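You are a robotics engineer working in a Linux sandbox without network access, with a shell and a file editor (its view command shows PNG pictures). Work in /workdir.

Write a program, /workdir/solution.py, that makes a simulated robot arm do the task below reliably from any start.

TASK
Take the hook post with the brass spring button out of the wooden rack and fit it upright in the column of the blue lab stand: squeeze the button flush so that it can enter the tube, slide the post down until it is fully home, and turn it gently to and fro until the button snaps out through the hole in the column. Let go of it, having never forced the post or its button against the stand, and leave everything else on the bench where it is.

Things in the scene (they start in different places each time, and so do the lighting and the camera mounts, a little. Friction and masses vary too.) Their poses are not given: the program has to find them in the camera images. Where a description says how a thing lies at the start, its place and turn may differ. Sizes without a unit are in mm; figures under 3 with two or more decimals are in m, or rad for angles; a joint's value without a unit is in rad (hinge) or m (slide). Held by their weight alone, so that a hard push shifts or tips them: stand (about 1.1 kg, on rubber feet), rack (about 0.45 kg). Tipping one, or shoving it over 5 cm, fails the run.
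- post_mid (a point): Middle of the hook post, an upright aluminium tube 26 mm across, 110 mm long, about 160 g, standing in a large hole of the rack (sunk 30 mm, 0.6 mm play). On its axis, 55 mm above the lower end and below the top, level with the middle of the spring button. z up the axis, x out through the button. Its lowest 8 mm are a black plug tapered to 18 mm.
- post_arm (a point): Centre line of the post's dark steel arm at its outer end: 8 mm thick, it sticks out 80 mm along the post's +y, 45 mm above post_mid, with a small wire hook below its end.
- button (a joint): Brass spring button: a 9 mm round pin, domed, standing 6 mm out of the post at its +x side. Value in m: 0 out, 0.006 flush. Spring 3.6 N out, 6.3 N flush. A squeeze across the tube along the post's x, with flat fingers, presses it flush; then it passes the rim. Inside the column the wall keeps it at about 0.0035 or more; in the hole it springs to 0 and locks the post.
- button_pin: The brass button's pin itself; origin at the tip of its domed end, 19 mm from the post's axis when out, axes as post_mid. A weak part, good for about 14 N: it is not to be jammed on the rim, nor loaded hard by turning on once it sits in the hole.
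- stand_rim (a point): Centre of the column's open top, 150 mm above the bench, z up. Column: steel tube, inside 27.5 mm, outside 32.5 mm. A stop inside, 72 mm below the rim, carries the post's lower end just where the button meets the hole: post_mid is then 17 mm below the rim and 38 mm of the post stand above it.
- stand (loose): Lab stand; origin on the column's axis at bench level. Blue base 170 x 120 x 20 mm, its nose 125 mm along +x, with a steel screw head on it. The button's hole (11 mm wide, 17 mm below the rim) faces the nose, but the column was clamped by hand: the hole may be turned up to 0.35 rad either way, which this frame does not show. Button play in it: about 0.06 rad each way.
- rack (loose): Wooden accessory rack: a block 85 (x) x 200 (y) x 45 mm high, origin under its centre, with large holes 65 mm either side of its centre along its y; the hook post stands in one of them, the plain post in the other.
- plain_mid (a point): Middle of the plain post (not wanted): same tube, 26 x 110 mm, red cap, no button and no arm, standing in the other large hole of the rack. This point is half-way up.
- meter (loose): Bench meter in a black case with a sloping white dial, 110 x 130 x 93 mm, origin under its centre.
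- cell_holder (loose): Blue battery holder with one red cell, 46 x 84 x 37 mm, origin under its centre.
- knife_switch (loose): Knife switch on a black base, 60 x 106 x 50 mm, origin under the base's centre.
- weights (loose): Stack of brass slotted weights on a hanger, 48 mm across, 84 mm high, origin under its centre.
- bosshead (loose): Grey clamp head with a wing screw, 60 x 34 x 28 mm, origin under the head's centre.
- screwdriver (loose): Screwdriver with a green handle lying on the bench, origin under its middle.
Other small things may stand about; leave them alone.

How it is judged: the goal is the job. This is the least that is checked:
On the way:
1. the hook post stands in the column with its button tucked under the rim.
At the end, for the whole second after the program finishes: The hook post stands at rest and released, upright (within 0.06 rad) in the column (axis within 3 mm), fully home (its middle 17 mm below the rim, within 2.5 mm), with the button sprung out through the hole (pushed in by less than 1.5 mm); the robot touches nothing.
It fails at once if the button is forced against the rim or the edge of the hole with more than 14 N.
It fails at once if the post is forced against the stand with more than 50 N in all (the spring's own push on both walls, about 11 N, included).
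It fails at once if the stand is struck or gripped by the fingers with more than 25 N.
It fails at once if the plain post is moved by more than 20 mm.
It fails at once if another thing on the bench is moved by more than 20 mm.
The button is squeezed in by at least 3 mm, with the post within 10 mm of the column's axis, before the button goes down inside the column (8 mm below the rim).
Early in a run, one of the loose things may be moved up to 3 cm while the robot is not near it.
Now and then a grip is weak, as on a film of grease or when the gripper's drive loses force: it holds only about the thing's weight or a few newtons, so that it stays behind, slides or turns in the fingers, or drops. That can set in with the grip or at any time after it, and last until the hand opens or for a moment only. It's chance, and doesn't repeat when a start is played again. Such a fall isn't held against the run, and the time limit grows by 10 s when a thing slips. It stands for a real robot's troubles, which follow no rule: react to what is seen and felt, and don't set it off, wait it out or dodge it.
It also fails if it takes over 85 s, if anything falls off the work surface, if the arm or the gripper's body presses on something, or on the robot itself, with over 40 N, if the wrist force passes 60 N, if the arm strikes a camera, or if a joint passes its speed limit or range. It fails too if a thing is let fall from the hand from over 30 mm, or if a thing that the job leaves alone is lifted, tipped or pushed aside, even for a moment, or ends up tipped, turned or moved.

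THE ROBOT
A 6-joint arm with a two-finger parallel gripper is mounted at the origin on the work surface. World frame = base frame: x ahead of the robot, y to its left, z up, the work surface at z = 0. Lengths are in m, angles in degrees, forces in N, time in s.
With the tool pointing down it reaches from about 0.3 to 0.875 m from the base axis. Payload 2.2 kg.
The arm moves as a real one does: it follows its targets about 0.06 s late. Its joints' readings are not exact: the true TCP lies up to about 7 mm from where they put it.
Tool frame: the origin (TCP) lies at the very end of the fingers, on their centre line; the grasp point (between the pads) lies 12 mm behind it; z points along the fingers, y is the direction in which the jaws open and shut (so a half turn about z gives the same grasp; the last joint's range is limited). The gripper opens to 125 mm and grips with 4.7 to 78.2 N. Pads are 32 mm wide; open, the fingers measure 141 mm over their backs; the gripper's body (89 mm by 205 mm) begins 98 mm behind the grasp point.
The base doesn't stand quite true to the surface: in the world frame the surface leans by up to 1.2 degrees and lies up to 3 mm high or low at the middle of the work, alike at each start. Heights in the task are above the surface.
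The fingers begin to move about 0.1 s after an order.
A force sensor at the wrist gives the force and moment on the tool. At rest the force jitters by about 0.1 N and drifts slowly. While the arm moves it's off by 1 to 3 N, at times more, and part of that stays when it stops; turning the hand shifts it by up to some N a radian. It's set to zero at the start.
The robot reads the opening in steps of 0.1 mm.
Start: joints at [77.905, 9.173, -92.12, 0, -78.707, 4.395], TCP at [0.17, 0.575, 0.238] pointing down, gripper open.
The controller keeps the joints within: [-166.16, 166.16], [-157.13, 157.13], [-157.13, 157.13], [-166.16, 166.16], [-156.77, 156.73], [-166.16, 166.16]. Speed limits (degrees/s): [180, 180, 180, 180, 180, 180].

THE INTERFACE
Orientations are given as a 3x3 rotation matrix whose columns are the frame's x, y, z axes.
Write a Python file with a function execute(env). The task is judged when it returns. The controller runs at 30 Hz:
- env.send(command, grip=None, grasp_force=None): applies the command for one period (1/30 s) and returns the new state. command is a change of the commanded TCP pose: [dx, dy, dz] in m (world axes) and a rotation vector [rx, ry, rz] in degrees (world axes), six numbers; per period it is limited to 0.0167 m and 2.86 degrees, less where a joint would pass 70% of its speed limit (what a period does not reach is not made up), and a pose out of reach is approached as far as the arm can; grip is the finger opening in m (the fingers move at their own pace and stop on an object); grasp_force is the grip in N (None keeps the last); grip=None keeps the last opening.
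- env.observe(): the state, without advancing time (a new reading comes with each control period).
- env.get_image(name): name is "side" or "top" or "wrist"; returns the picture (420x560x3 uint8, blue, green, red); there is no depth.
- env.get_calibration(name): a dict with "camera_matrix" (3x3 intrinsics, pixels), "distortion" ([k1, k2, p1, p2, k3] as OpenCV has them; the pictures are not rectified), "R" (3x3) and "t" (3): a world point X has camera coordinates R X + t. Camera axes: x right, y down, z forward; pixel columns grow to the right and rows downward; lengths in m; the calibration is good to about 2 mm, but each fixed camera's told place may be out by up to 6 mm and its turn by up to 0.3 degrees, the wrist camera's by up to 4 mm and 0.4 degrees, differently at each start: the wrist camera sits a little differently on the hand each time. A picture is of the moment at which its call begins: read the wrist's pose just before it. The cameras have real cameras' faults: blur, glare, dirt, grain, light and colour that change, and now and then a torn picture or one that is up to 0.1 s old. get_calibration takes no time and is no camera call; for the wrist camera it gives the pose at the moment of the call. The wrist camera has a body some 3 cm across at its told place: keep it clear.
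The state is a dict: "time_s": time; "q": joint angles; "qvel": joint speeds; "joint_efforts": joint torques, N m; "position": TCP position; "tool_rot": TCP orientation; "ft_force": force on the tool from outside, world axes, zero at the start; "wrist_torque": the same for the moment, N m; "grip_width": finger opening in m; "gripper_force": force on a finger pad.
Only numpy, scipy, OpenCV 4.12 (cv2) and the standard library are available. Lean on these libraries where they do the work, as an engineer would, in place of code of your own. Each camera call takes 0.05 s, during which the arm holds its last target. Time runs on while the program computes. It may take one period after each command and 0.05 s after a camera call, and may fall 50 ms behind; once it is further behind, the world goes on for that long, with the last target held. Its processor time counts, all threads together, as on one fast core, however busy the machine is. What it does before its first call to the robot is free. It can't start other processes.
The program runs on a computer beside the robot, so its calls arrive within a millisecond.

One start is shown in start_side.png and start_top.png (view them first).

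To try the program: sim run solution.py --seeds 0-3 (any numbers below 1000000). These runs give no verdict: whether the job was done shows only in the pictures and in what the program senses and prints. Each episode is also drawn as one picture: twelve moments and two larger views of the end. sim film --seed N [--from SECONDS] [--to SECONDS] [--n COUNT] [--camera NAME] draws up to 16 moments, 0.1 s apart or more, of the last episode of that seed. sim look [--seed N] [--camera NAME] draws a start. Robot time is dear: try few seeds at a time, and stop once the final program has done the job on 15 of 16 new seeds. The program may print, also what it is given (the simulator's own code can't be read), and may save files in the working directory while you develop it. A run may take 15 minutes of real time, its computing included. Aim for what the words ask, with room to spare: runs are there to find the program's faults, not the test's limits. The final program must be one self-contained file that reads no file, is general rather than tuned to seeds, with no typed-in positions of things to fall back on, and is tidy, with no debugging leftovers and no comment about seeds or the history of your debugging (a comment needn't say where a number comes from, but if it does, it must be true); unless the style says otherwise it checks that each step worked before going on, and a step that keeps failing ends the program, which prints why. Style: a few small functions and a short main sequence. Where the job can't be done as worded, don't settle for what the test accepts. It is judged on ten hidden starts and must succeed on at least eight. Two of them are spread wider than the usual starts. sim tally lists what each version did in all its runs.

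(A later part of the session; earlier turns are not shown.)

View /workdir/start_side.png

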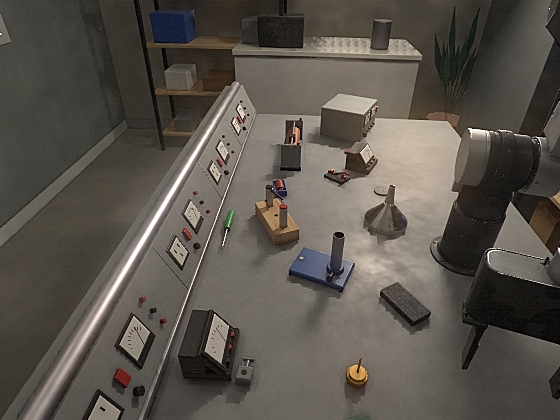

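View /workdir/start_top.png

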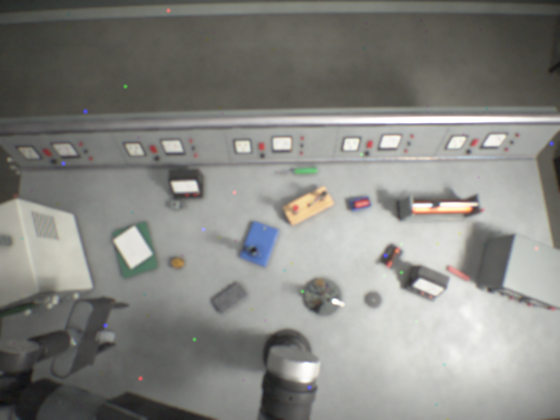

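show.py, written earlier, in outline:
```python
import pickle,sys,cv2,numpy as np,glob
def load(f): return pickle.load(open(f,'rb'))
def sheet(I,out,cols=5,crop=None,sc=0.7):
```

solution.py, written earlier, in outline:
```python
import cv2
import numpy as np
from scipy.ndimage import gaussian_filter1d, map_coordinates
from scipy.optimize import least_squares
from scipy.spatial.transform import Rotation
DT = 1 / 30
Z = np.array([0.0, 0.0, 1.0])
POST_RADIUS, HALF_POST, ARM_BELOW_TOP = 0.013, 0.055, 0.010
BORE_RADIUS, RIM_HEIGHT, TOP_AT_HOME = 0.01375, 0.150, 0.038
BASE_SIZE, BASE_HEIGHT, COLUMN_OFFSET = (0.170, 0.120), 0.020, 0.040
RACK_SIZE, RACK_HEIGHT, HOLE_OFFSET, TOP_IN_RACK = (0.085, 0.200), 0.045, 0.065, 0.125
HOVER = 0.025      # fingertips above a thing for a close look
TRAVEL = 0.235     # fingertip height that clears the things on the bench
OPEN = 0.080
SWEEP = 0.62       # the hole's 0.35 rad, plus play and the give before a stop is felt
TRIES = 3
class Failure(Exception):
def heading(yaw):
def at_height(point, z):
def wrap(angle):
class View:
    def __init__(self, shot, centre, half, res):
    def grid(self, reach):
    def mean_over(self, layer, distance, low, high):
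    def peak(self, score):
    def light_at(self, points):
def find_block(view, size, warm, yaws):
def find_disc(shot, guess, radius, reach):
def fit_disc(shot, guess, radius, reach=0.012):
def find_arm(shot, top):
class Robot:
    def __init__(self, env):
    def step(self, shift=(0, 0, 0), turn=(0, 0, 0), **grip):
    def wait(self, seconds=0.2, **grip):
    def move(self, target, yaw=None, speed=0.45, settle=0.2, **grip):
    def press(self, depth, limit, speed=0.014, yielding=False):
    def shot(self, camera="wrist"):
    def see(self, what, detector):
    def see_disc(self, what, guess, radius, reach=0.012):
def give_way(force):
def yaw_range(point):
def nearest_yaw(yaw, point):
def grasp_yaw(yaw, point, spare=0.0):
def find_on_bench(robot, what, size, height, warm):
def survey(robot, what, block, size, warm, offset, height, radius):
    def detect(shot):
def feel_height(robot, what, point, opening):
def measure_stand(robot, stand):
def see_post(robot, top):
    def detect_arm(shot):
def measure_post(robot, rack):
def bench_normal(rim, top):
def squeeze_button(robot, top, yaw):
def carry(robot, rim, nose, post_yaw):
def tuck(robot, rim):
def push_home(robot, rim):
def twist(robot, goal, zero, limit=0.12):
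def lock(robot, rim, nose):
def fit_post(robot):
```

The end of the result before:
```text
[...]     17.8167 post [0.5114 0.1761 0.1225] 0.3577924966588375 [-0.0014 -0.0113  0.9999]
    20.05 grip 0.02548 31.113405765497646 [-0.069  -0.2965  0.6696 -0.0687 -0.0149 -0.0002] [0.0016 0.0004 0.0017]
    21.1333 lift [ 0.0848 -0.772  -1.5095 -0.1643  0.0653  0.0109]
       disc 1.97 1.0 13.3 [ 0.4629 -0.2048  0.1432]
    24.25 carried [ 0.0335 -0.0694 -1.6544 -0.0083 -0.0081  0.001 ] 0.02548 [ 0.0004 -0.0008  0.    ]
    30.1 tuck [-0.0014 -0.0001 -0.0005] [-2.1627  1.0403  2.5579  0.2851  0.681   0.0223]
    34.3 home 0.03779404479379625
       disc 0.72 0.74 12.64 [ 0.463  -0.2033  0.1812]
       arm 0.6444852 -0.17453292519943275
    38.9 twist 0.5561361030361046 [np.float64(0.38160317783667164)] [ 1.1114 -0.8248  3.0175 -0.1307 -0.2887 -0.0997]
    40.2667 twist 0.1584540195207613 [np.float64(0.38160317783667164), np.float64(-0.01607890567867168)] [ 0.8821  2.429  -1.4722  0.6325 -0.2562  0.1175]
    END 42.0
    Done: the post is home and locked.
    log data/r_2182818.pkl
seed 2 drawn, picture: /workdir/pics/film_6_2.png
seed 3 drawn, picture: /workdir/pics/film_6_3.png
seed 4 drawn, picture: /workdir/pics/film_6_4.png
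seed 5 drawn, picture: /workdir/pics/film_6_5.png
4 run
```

```bash
cd /workdir; python3 -c "
from show import *
S,I=load('data/r_2182470.pkl'); S2,I2=load('data/r_2182571.pkl'); S4,I4=load('data/r_2182758.pkl');S5,I5=load('data/r_2182818.pkl')
sheet(I2[-15::3]+I[-15::3]+I4[-21:-6:3]+I5[-21:-6:3]+[I4[-1],I5[-1]],'a.png',crop=(110,350,150,470)); plot(S,16,33,'b.png'); plot(S5,18,43,'c.png')
"
```

View /workdir/a.png

View /workdir/b.png

View /workdir/c.png

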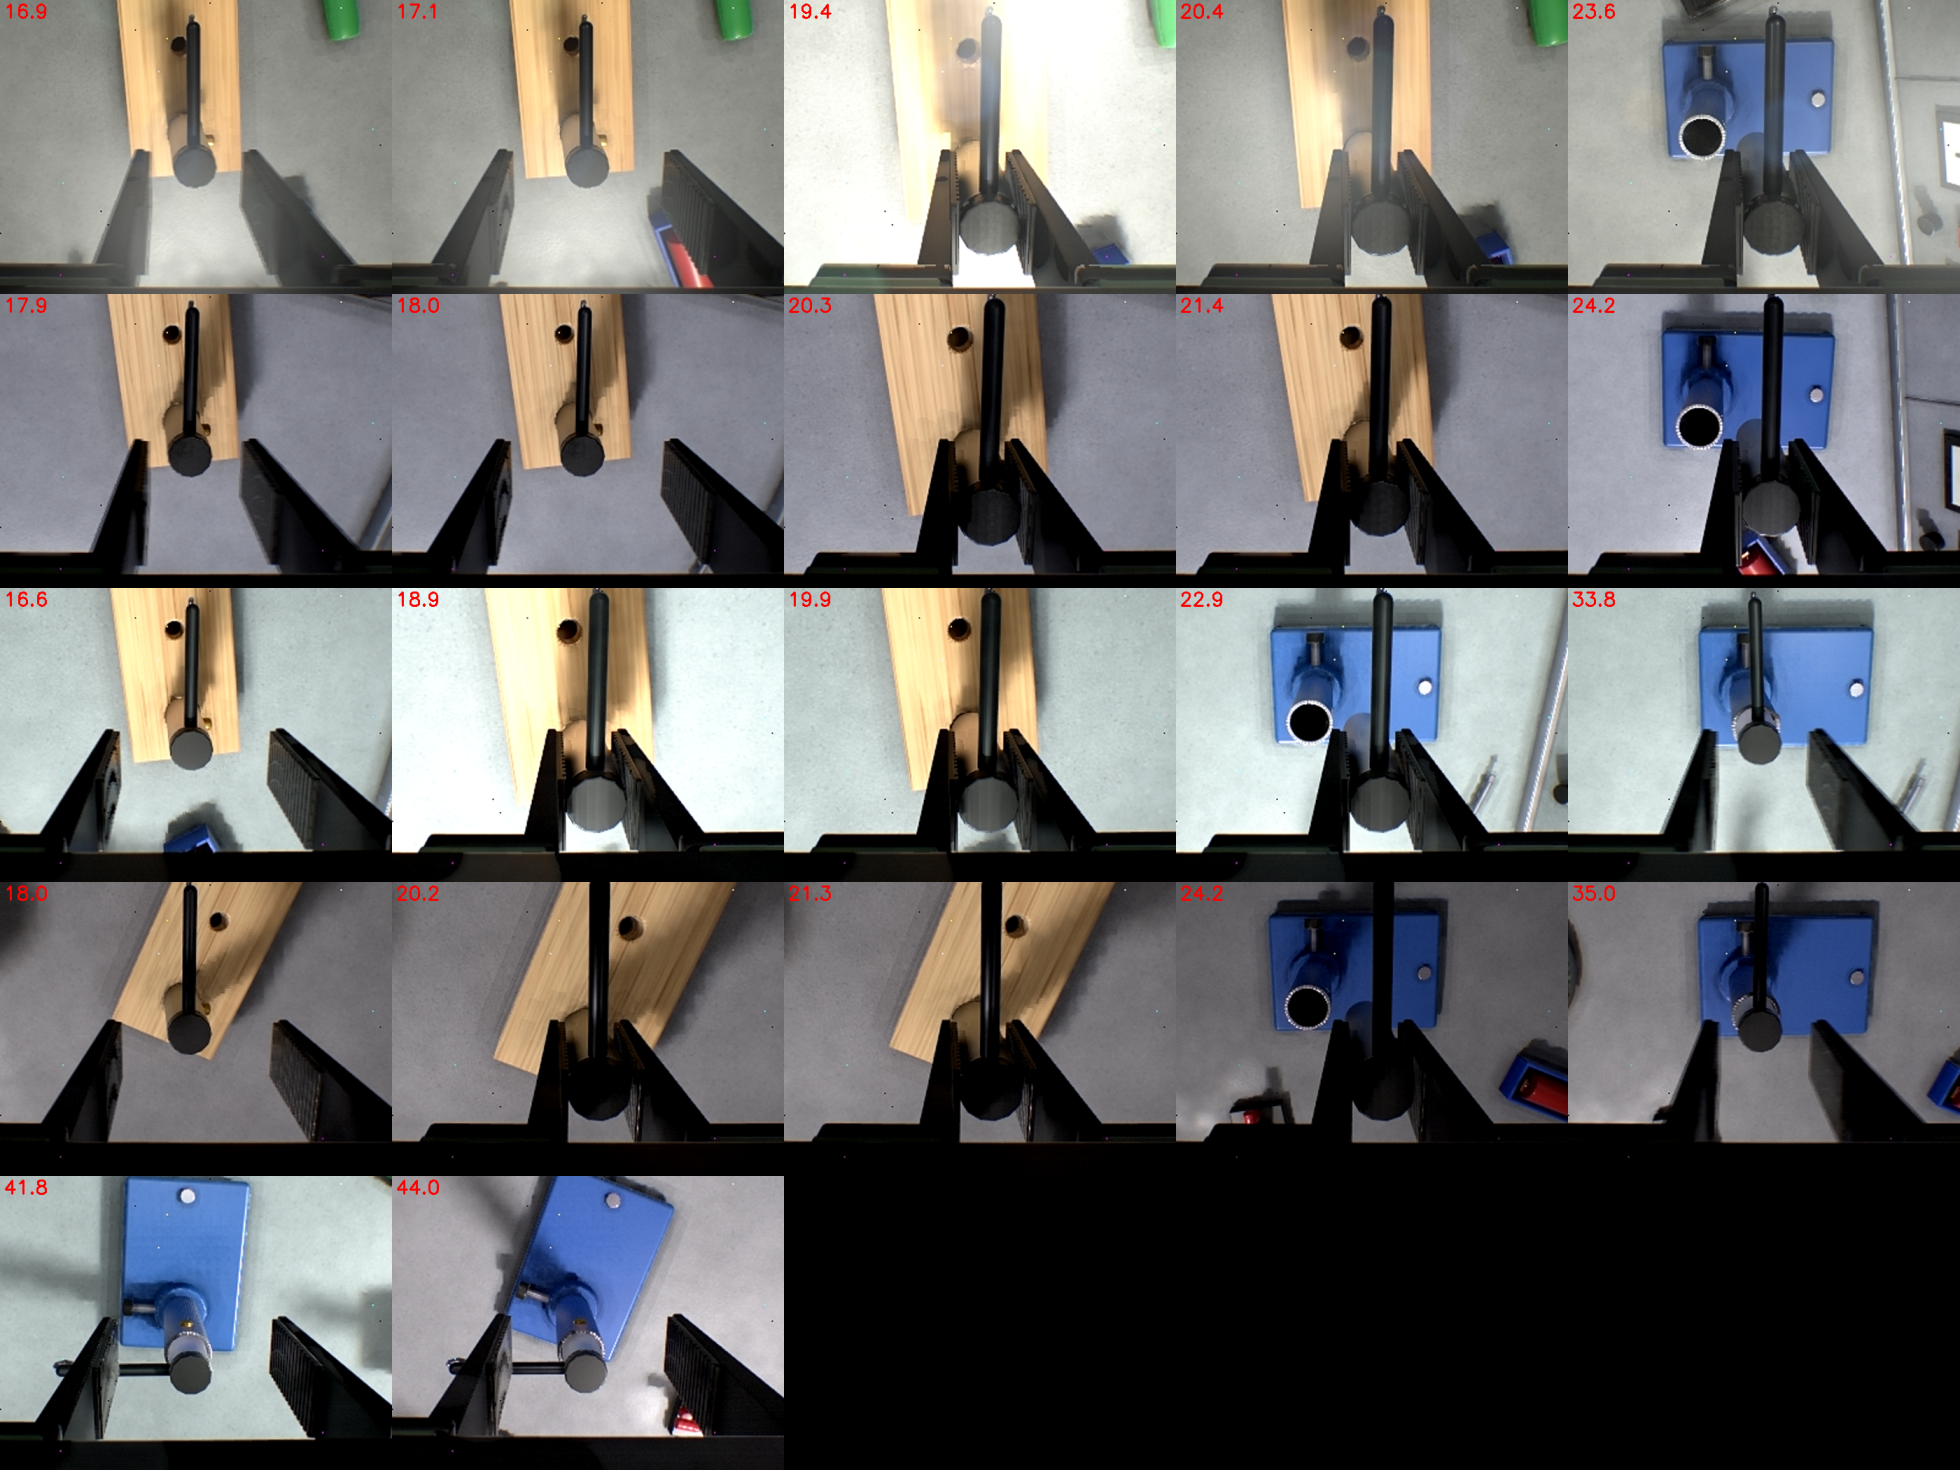

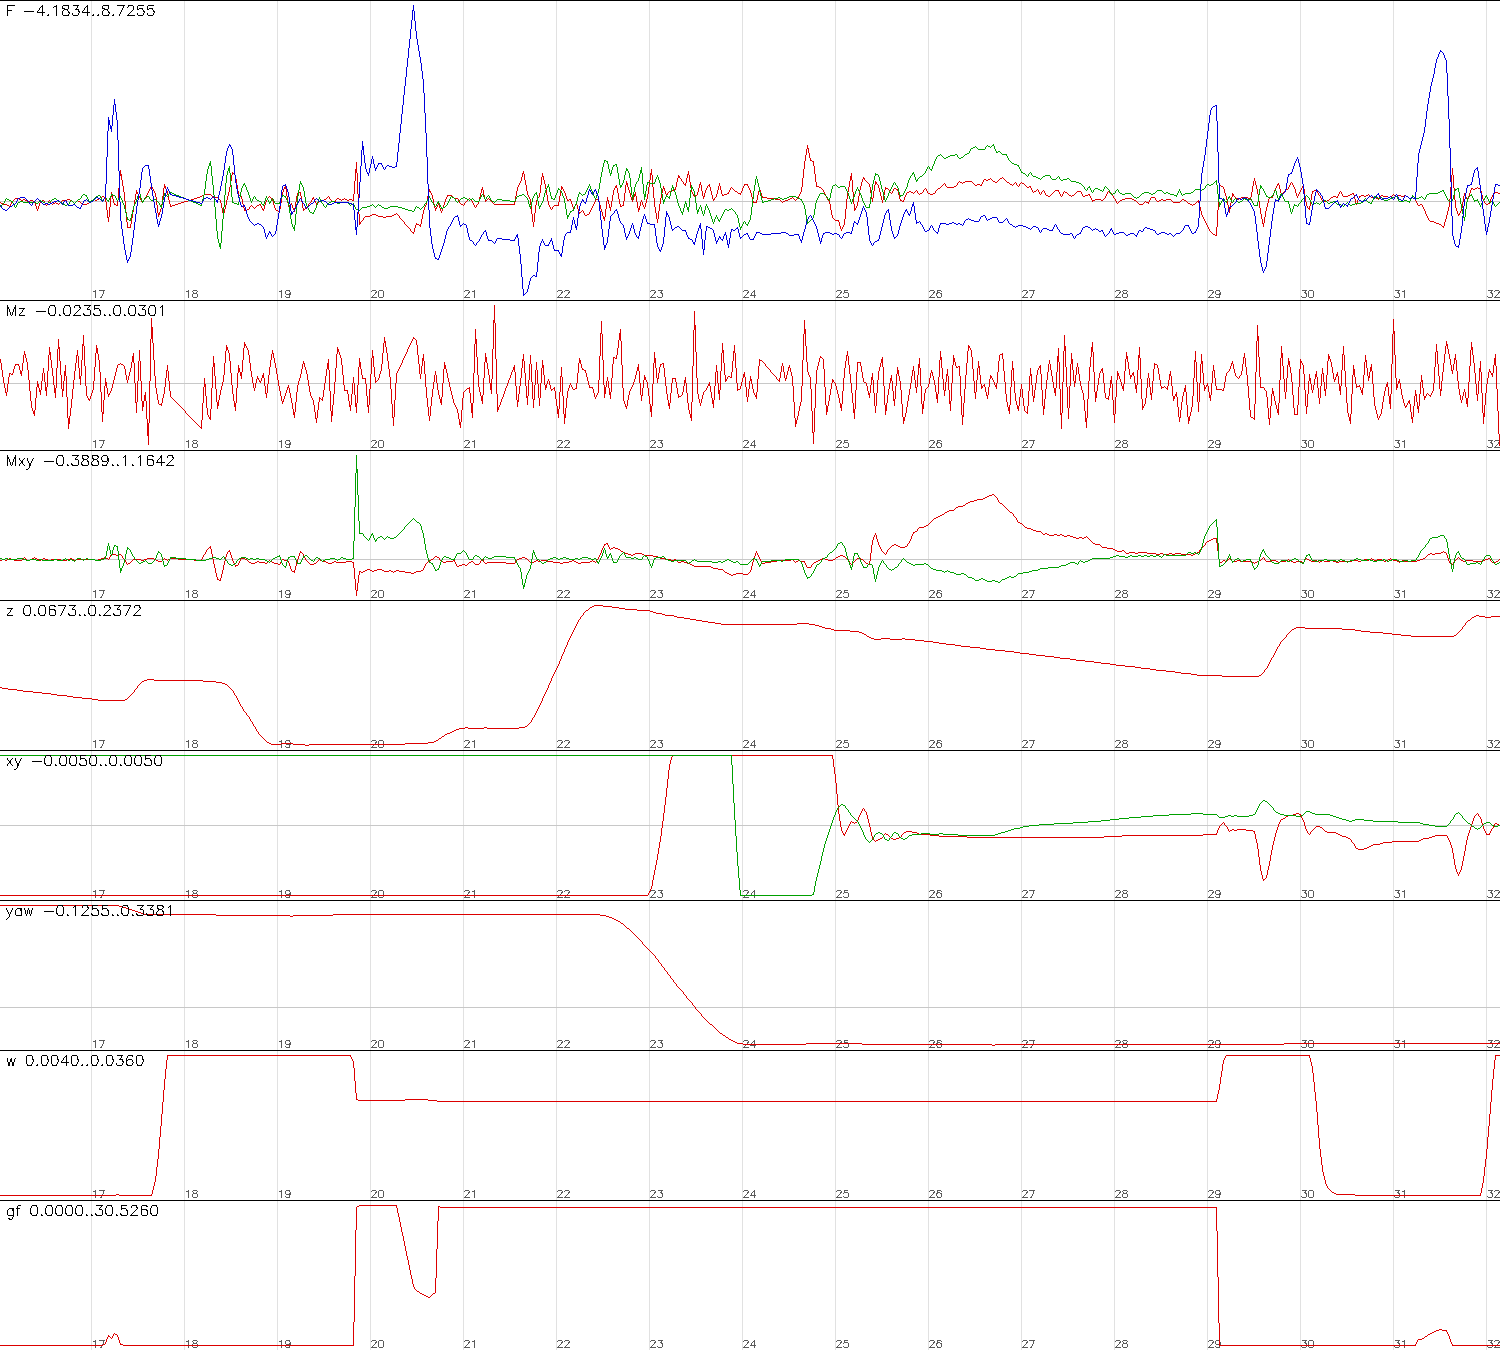

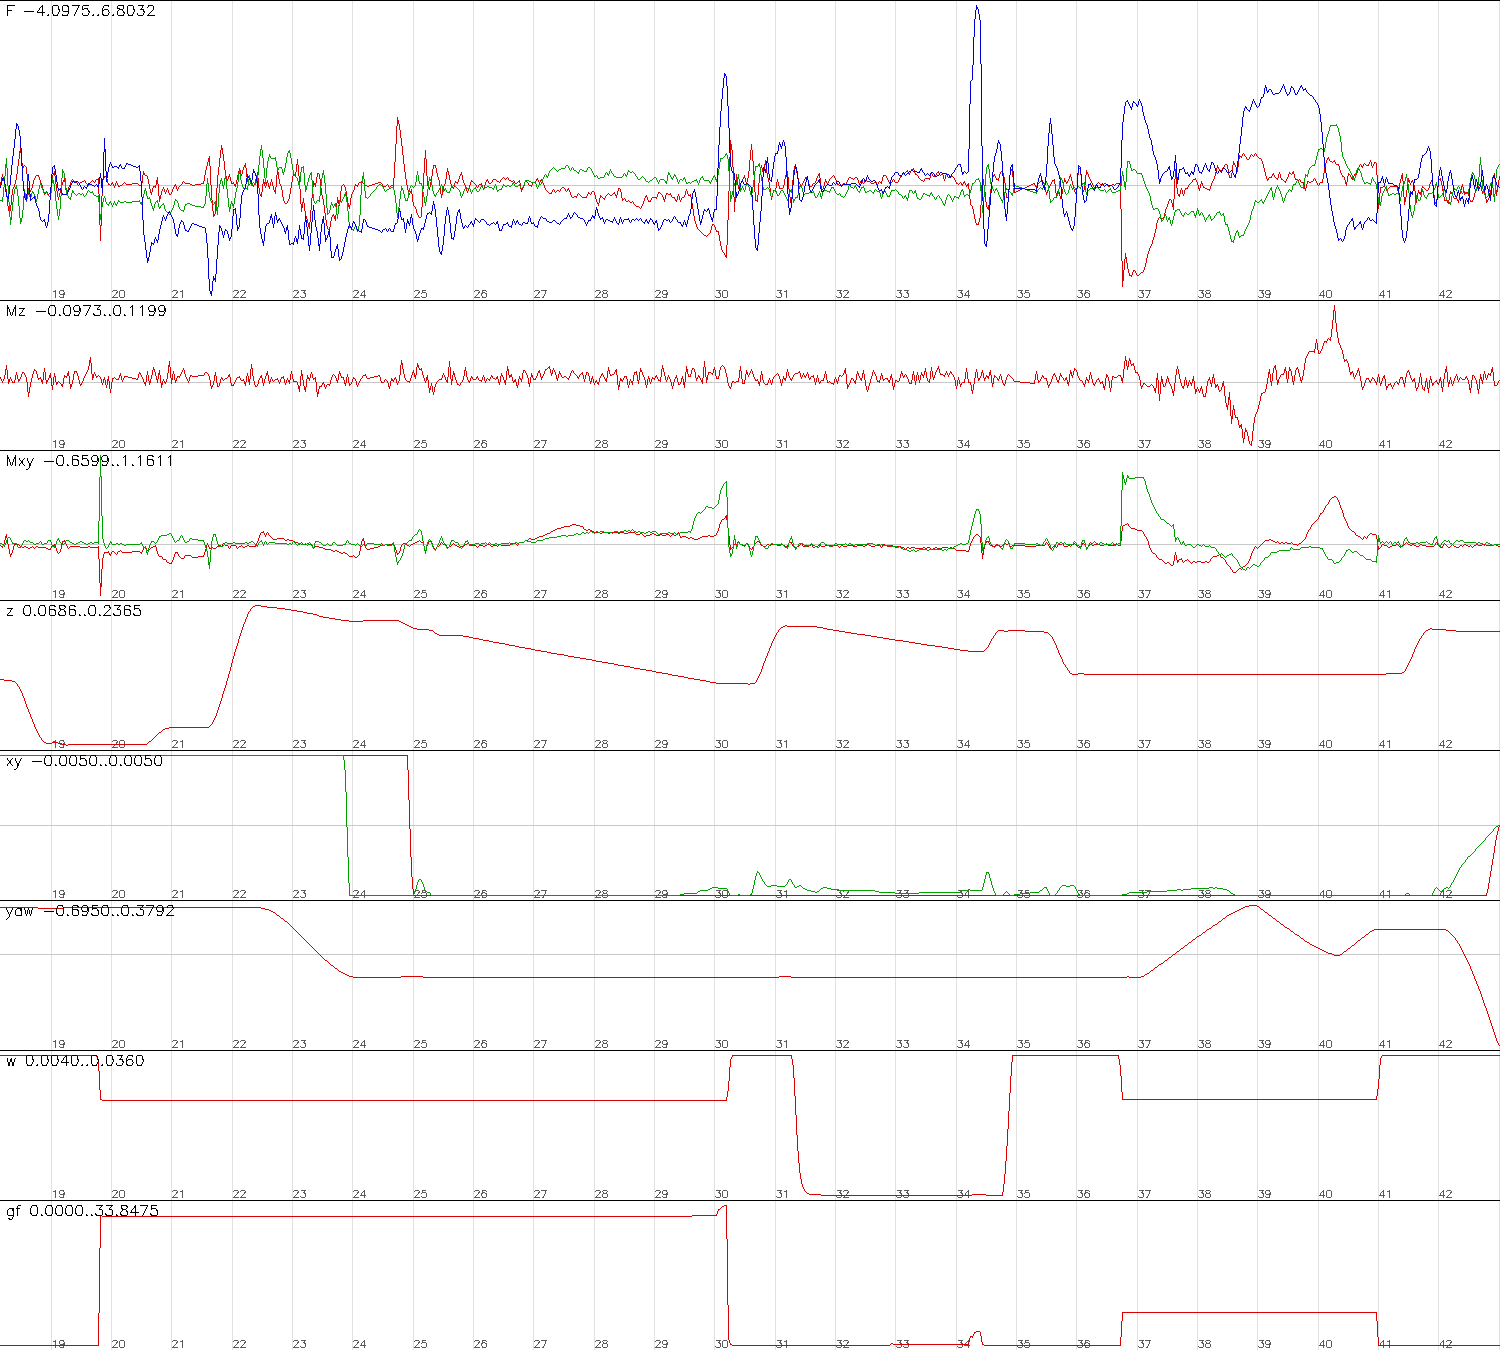

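```bash
cd /workdir; python3 -c "
from show import *
from scipy.spatial.transform import Rotation as Ro
np.set_printoptions(precision=2,suppress=True,linewidth=200)
S,I=load('data/r_2182758.pkl')
c=I[0][1]['position'].copy(); R=Ro.from_matrix(I[0][1]['tool_rot']); still=0
for s in S:
    c=c+s['cmd'][:3]; R=Ro.from_rotvec(s['cmd'][3:],degrees=True)*R
    still=still+1 if not s['cmd'].any() else 0
    if still in (3,6,9,15) and s['time_s']<26: print(round(s['time_s'],2),still,(s['position']-c)*1000,(Ro.from_matrix(s['tool_rot'])*R.inv()).as_rotvec(degrees=True))
S,I=load('data/r_2182470.pkl')
for s in S:
    if 19.75<s['time_s']<21: print(round(s['time_s'],2),s['position']*1000,s['ft_force'],round(s['grip_width']*1000,2),round(s['gripper_force'],1))
"
```

```text
2.5 3 [ 0.97 -0.93  0.16] [ 0.03 -0.16 -0.06]
2.6 6 [ 0.97 -0.94  0.34] [ 0.01 -0.17 -0.03]
3.85 3 [1.23 0.23 0.75] [-0.16 -0.06  0.16]
3.95 6 [1.7  0.47 1.14] [-0.12 -0.15  0.11]
5.33 3 [0.95 0.55 0.32] [ 0.06 -0.14  0.  ]
5.43 6 [0.98 0.35 0.27] [ 0.06 -0.14  0.03]
6.02 3 [ 1.42 -1.37 -1.02] [-0.   -0.07 -0.1 ]
6.12 6 [ 1.78 -1.09 -0.37] [ 0.02 -0.14 -0.08]
6.22 9 [ 1.6  -0.82 -0.19] [ 0.04 -0.15 -0.06]
6.42 15 [ 1.67 -0.53  0.3 ] [ 0.05 -0.19 -0.03]
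8.82 3 [2.7  0.21 2.05] [ 0.08 -0.39  0.06]
8.92 6 [1.43 0.08 0.93] [ 0.07 -0.2   0.03]
9.02 9 [1.86 0.21 1.41] [ 0.08 -0.26  0.03]
11.13 3 [ 0.16 -0.94 -0.55] [ 0.06 -0.07 -0.1 ]
11.23 6 [ 0.39 -0.23 -0.45] [ 0.05 -0.06 -0.01]
12.15 3 [ 0.15  0.12 -1.62] [0.07 0.05 0.03]
12.25 6 [ 0.99 -0.11 -0.1 ] [ 0.01 -0.11  0.04]
12.98 3 [0.59 0.08 0.32] [ 0.07 -0.12 -0.08]
13.08 6 [ 1.19 -0.27  0.84] [ 0.03 -0.19 -0.01]
13.18 9 [ 0.79 -0.04  0.29] [ 0.06 -0.13 -0.  ]
13.38 15 [ 0.81 -0.1   0.1 ] [ 0.06 -0.12  0.  ]
16.25 3 [ 3.04 -0.16  2.42] [-0.05 -0.4   0.1 ]
16.35 6 [ 1.49 -0.04  0.91] [ 0.02 -0.19  0.04]
16.45 9 [ 2.   -0.36  1.54] [-0.   -0.26  0.03]
17.62 3 [-0.28  0.38 -1.81] [0.12 0.07 0.02]
17.85 3 [0.73 0.18 0.01] [ 0.14 -0.12 -0.02]
17.95 6 [ 0.83 -0.79  0.33] [ 0.06 -0.15 -0.05]
18.05 9 [ 0.91 -0.35  0.12] [ 0.06 -0.14 -0.01]
18.25 15 [ 1.02 -0.25  0.16] [ 0.05 -0.15 -0.01]
19.63 3 [ 1.53 -0.02  0.67] [ 0.   -0.18  0.06]
19.73 6 [1.41 0.08 0.46] [ 0.01 -0.17  0.06]
19.83 9 [1.49 0.04 0.57] [ 0.01 -0.18  0.06]
22.85 3 [0.53 0.12 0.12] [ 0.01 -0.12  0.07]
22.95 6 [0.6  0.22 0.24] [ 0.02 -0.13  0.06]
23.2 9 [ 0.95 -0.28  0.25] [ 0.01 -0.13  0.02]
23.87 3 [ 0.98 -0.47  1.11] [ 0.11 -0.18 -0.06]
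24.17 3 [ 0.75 -0.33 -0.7 ] [ 0.03 -0.04 -0.01]
24.27 6 [ 1.5  -0.14  0.14] [ 0.04 -0.16  0.01]
24.37 9 [ 0.89 -0.31 -0.58] [ 0.01 -0.07  0.01]
19.78 [607.79 173.09  67.55] [ 0.09 -0.21 -0.13] 42.95 0.0
19.82 [607.78 173.12  67.55] [ 0.02 -0.12 -0.15] 34.53 0.0
19.85 [607.3  172.94  67.63] [ 1.73 -0.39 -1.47] 25.9 29.9
19.88 [607.46 172.99  67.76] [-1.07 -0.41  0.46] 25.48 30.5
19.92 [607.68 173.07  67.74] [-0.88 -0.3   2.66] 25.48 30.5
19.95 [607.67 173.07  67.75] [-0.7  -0.28  1.51] 25.48 30.5
19.98 [607.66 173.06  67.76] [-0.68 -0.23  1.12] 25.48 30.5
20.02 [607.68 173.08  67.75] [-0.61 -0.16  2.  ] 25.48 30.5
20.05 [607.66 173.07  67.75] [-0.62 -0.28  1.36] 25.48 30.5
20.08 [607.67 173.07  67.75] [-0.71 -0.17  1.67] 25.48 30.5
20.12 [607.67 173.07  67.75] [-0.69 -0.26  1.65] 25.48 30.5
20.15 [607.67 173.07  67.75] [-0.73 -0.31  1.4 ] 25.48 30.5
20.18 [607.67 173.07  67.75] [-0.68 -0.35  1.56] 25.48 30.5
20.22 [607.67 173.07  67.75] [-0.7  -0.24  1.52] 25.48 30.5
20.25 [607.67 173.07  67.75] [-0.63 -0.24  1.48] 25.48 30.5
20.28 [607.67 173.07  67.75] [-0.58 -0.25  1.55] 25.48 30.5
20.47 [608.94 173.19  69.08] [-1.45 -0.48  8.73] 25.9 12.8
20.5 [609.04 173.22  69.01] [-1.02 -0.25  7.38] 25.9 11.9
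20.53 [608.97 173.18  69.09] [-1.12 -0.39  6.29] 25.9 11.2
20.57 [608.84 173.17  69.21] [-0.46 -0.25  5.28] 25.9 11.1
20.6 [608.57 173.15  69.48] [-0.12 -0.05  2.54] 25.79 10.5
20.63 [608.18 173.09  70.01] [ 0.5   0.22 -0.99] 25.69 10.3
20.67 [607.53 172.92  70.81] [ 0.19 -0.08 -2.08] 25.69 11.0
20.7 [607.01 172.76  72.1 ] [-0.44 -0.24 -2.54] 25.69 11.4
20.73 [607.05 172.76  74.01] [-0.13 -0.04 -2.62] 25.38 30.2
20.77 [607.1  172.77  76.28] [-0.5  -0.32 -2.2 ] 25.38 30.0
20.8 [607.19 172.83  78.63] [-0.09 -0.27 -1.81] 25.38 30.0
20.83 [607.46 172.95  80.88] [ 0.25 -0.14 -1.28] 25.38 30.0
20.87 [607.77 173.06  82.95] [ 0.25  0.2  -1.01] 25.38 30.0
20.9 [608.   173.14  84.78] [ 0.13  0.13 -0.73] 25.38 30.0
20.93 [608.05 173.15  86.25] [ 0.13 -0.06 -0.64] 25.38 30.0
20.97 [608.07 173.17  87.3 ] [-0.13  0.08 -1.13] 25.38 30.0
```

```bash
cd /workdir; python3 -c "
from show import *
L=[]
for f in ('2182758','2182818','2182571'):
    S,I=load('data/r_%s.pkl'%f); L+=I[6:21:3]
sheet(L,'a.png')
"; sim film --seed 4 --from 1.5 --to 4.5 --n 16 --camera top
```

View /workdir/a.png

```text
picture: /workdir/pics/part_0_4.png
```

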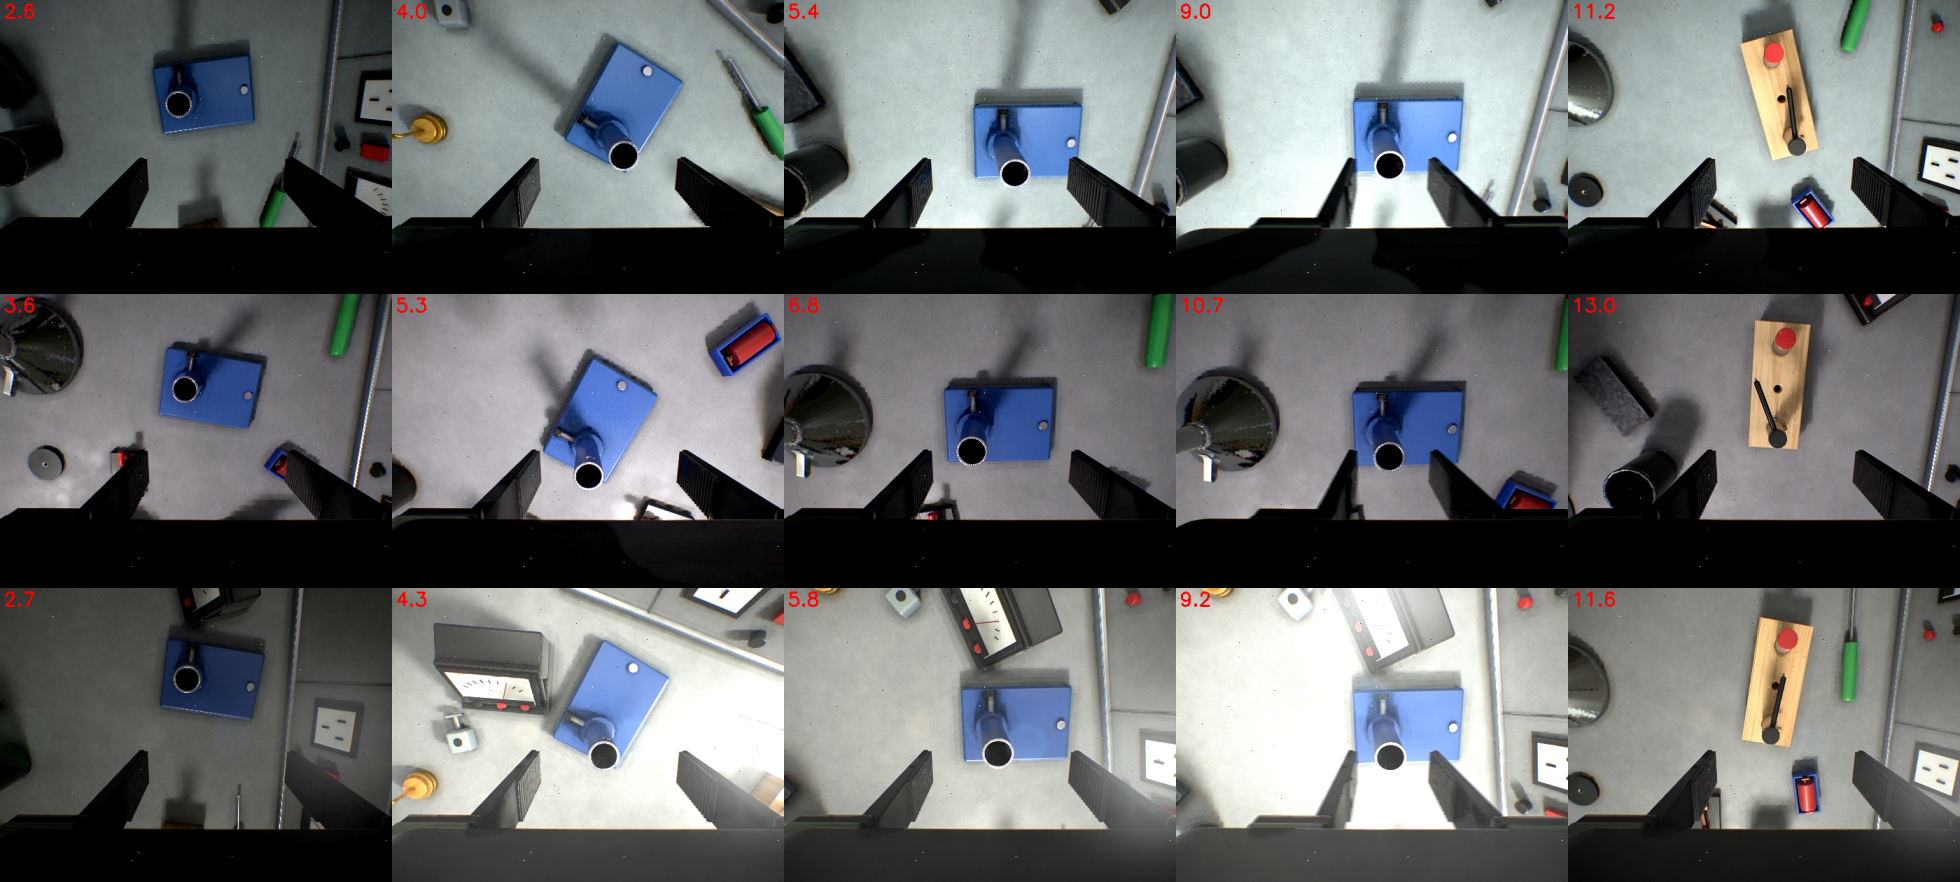

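```bash
cd /workdir; cat > t2.py <<'E'
from show import *
from solution import *
def gauge(shot,pos,rot):
    centre=pos-HALF_POST*rot[:,2]
    view=View(shot,centre,0.04,0.0004)
    a=np.radians(np.r_[-55:56:5]); rays=-np.outer(np.cos(a),rot[:2,0])+np.outer(np.sin(a),rot[:2,1])
    shifts=np.arange(-0.008,0.022,0.0002)
    best=[]
    for side in np.arange(-0.004,0.0041,0.0005):
        c=centre[:2]+shifts[:,None,None]*rot[:2,0]+side*rot[:2,1]
        d=view.light_at(c+rays*(POST_RADIUS+0.0006))-view.light_at(c+rays*(POST_RADIUS-0.0006))
        best.append(np.sqrt(abs(d)).mean(axis=1))
    best=np.array(best); i,j=np.unravel_index(best.argmax(),best.shape); p=best.max(0); 
    return round(shifts[j]*1000,1),i,round(best.max(),2),round(p[abs(shifts-shifts[j])>0.002].max(),2)
if __name__=='__main__':
  for f in sorted(glob.glob('data/r_*')):
    S,I=load(f); out=[]
    for k in range(0,len(I),3):
        n,st,c,im=I[k]
        if n=='wrist' and 0.024<st['grip_width']<0.028:
            im=np.median([x[3] for x in I[k:k+3]],axis=0).astype(np.float32)
            out.append((round(st['time_s'],1),*map(float,gauge((im,c),st['position'],st['tool_rot']))))
    print(f,out)
E
python3 t2.py
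```

```text
data/r_2180173.pkl [(29.4, -0.8, 2.0, 1.0, 0.5099999904632568), (31.2, -0.8, 2.0, 1.1200000047683716, 0.46000000834465027), (35.4, -0.6, 2.0, 1.100000023841858, 0.41999998688697815), (36.2, -0.8, 3.0, 1.090000033378601, 0.6600000262260437), (42.3, -0.6, 2.0, 1.0099999904632568, 0.6000000238418579), (53.5, 11.0, 0.0, 0.8700000047683716, 0.6399999856948853), (55.0, 11.0, 0.0, 0.800000011920929, 0.5600000023841858), (58.1, 10.8, 0.0, 0.8299999833106995, 0.5600000023841858), (61.1, 10.8, 0.0, 0.7900000214576721, 0.5600000023841858)]
data/r_2182470.pkl [(20.3, 0.4, 8.0, 0.9700000286102295, 0.5199999809265137), (21.4, 4.8, 6.0, 0.9900000095367432, 0.4099999964237213), (24.2, 4.0, 4.0, 0.6600000262260437, 0.6100000143051147)]
data/r_2182571.pkl [(19.4, -1.4, 8.0, 0.7599999904632568, 0.44999998807907104), (20.4, -1.4, 8.0, 0.6800000071525574, 0.3100000023841858), (23.6, -1.4, 8.0, 0.800000011920929, 0.3700000047683716)]
data/r_2182758.pkl [(18.9, -6.4, 0.0, 0.8100000023841858, 0.7300000190734863), (19.9, -6.2, 0.0, 0.6899999976158142, 0.6800000071525574), (22.9, 3.8, 7.0, 0.8600000143051147, 0.7699999809265137)]
data/r_2182818.pkl [(20.2, 6.0, 9.0, 1.1299999952316284, 0.6899999976158142), (21.3, 6.0, 9.0, 1.1200000047683716, 0.6899999976158142), (24.2, 6.2, 9.0, 1.0499999523162842, 0.7099999785423279)]
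```

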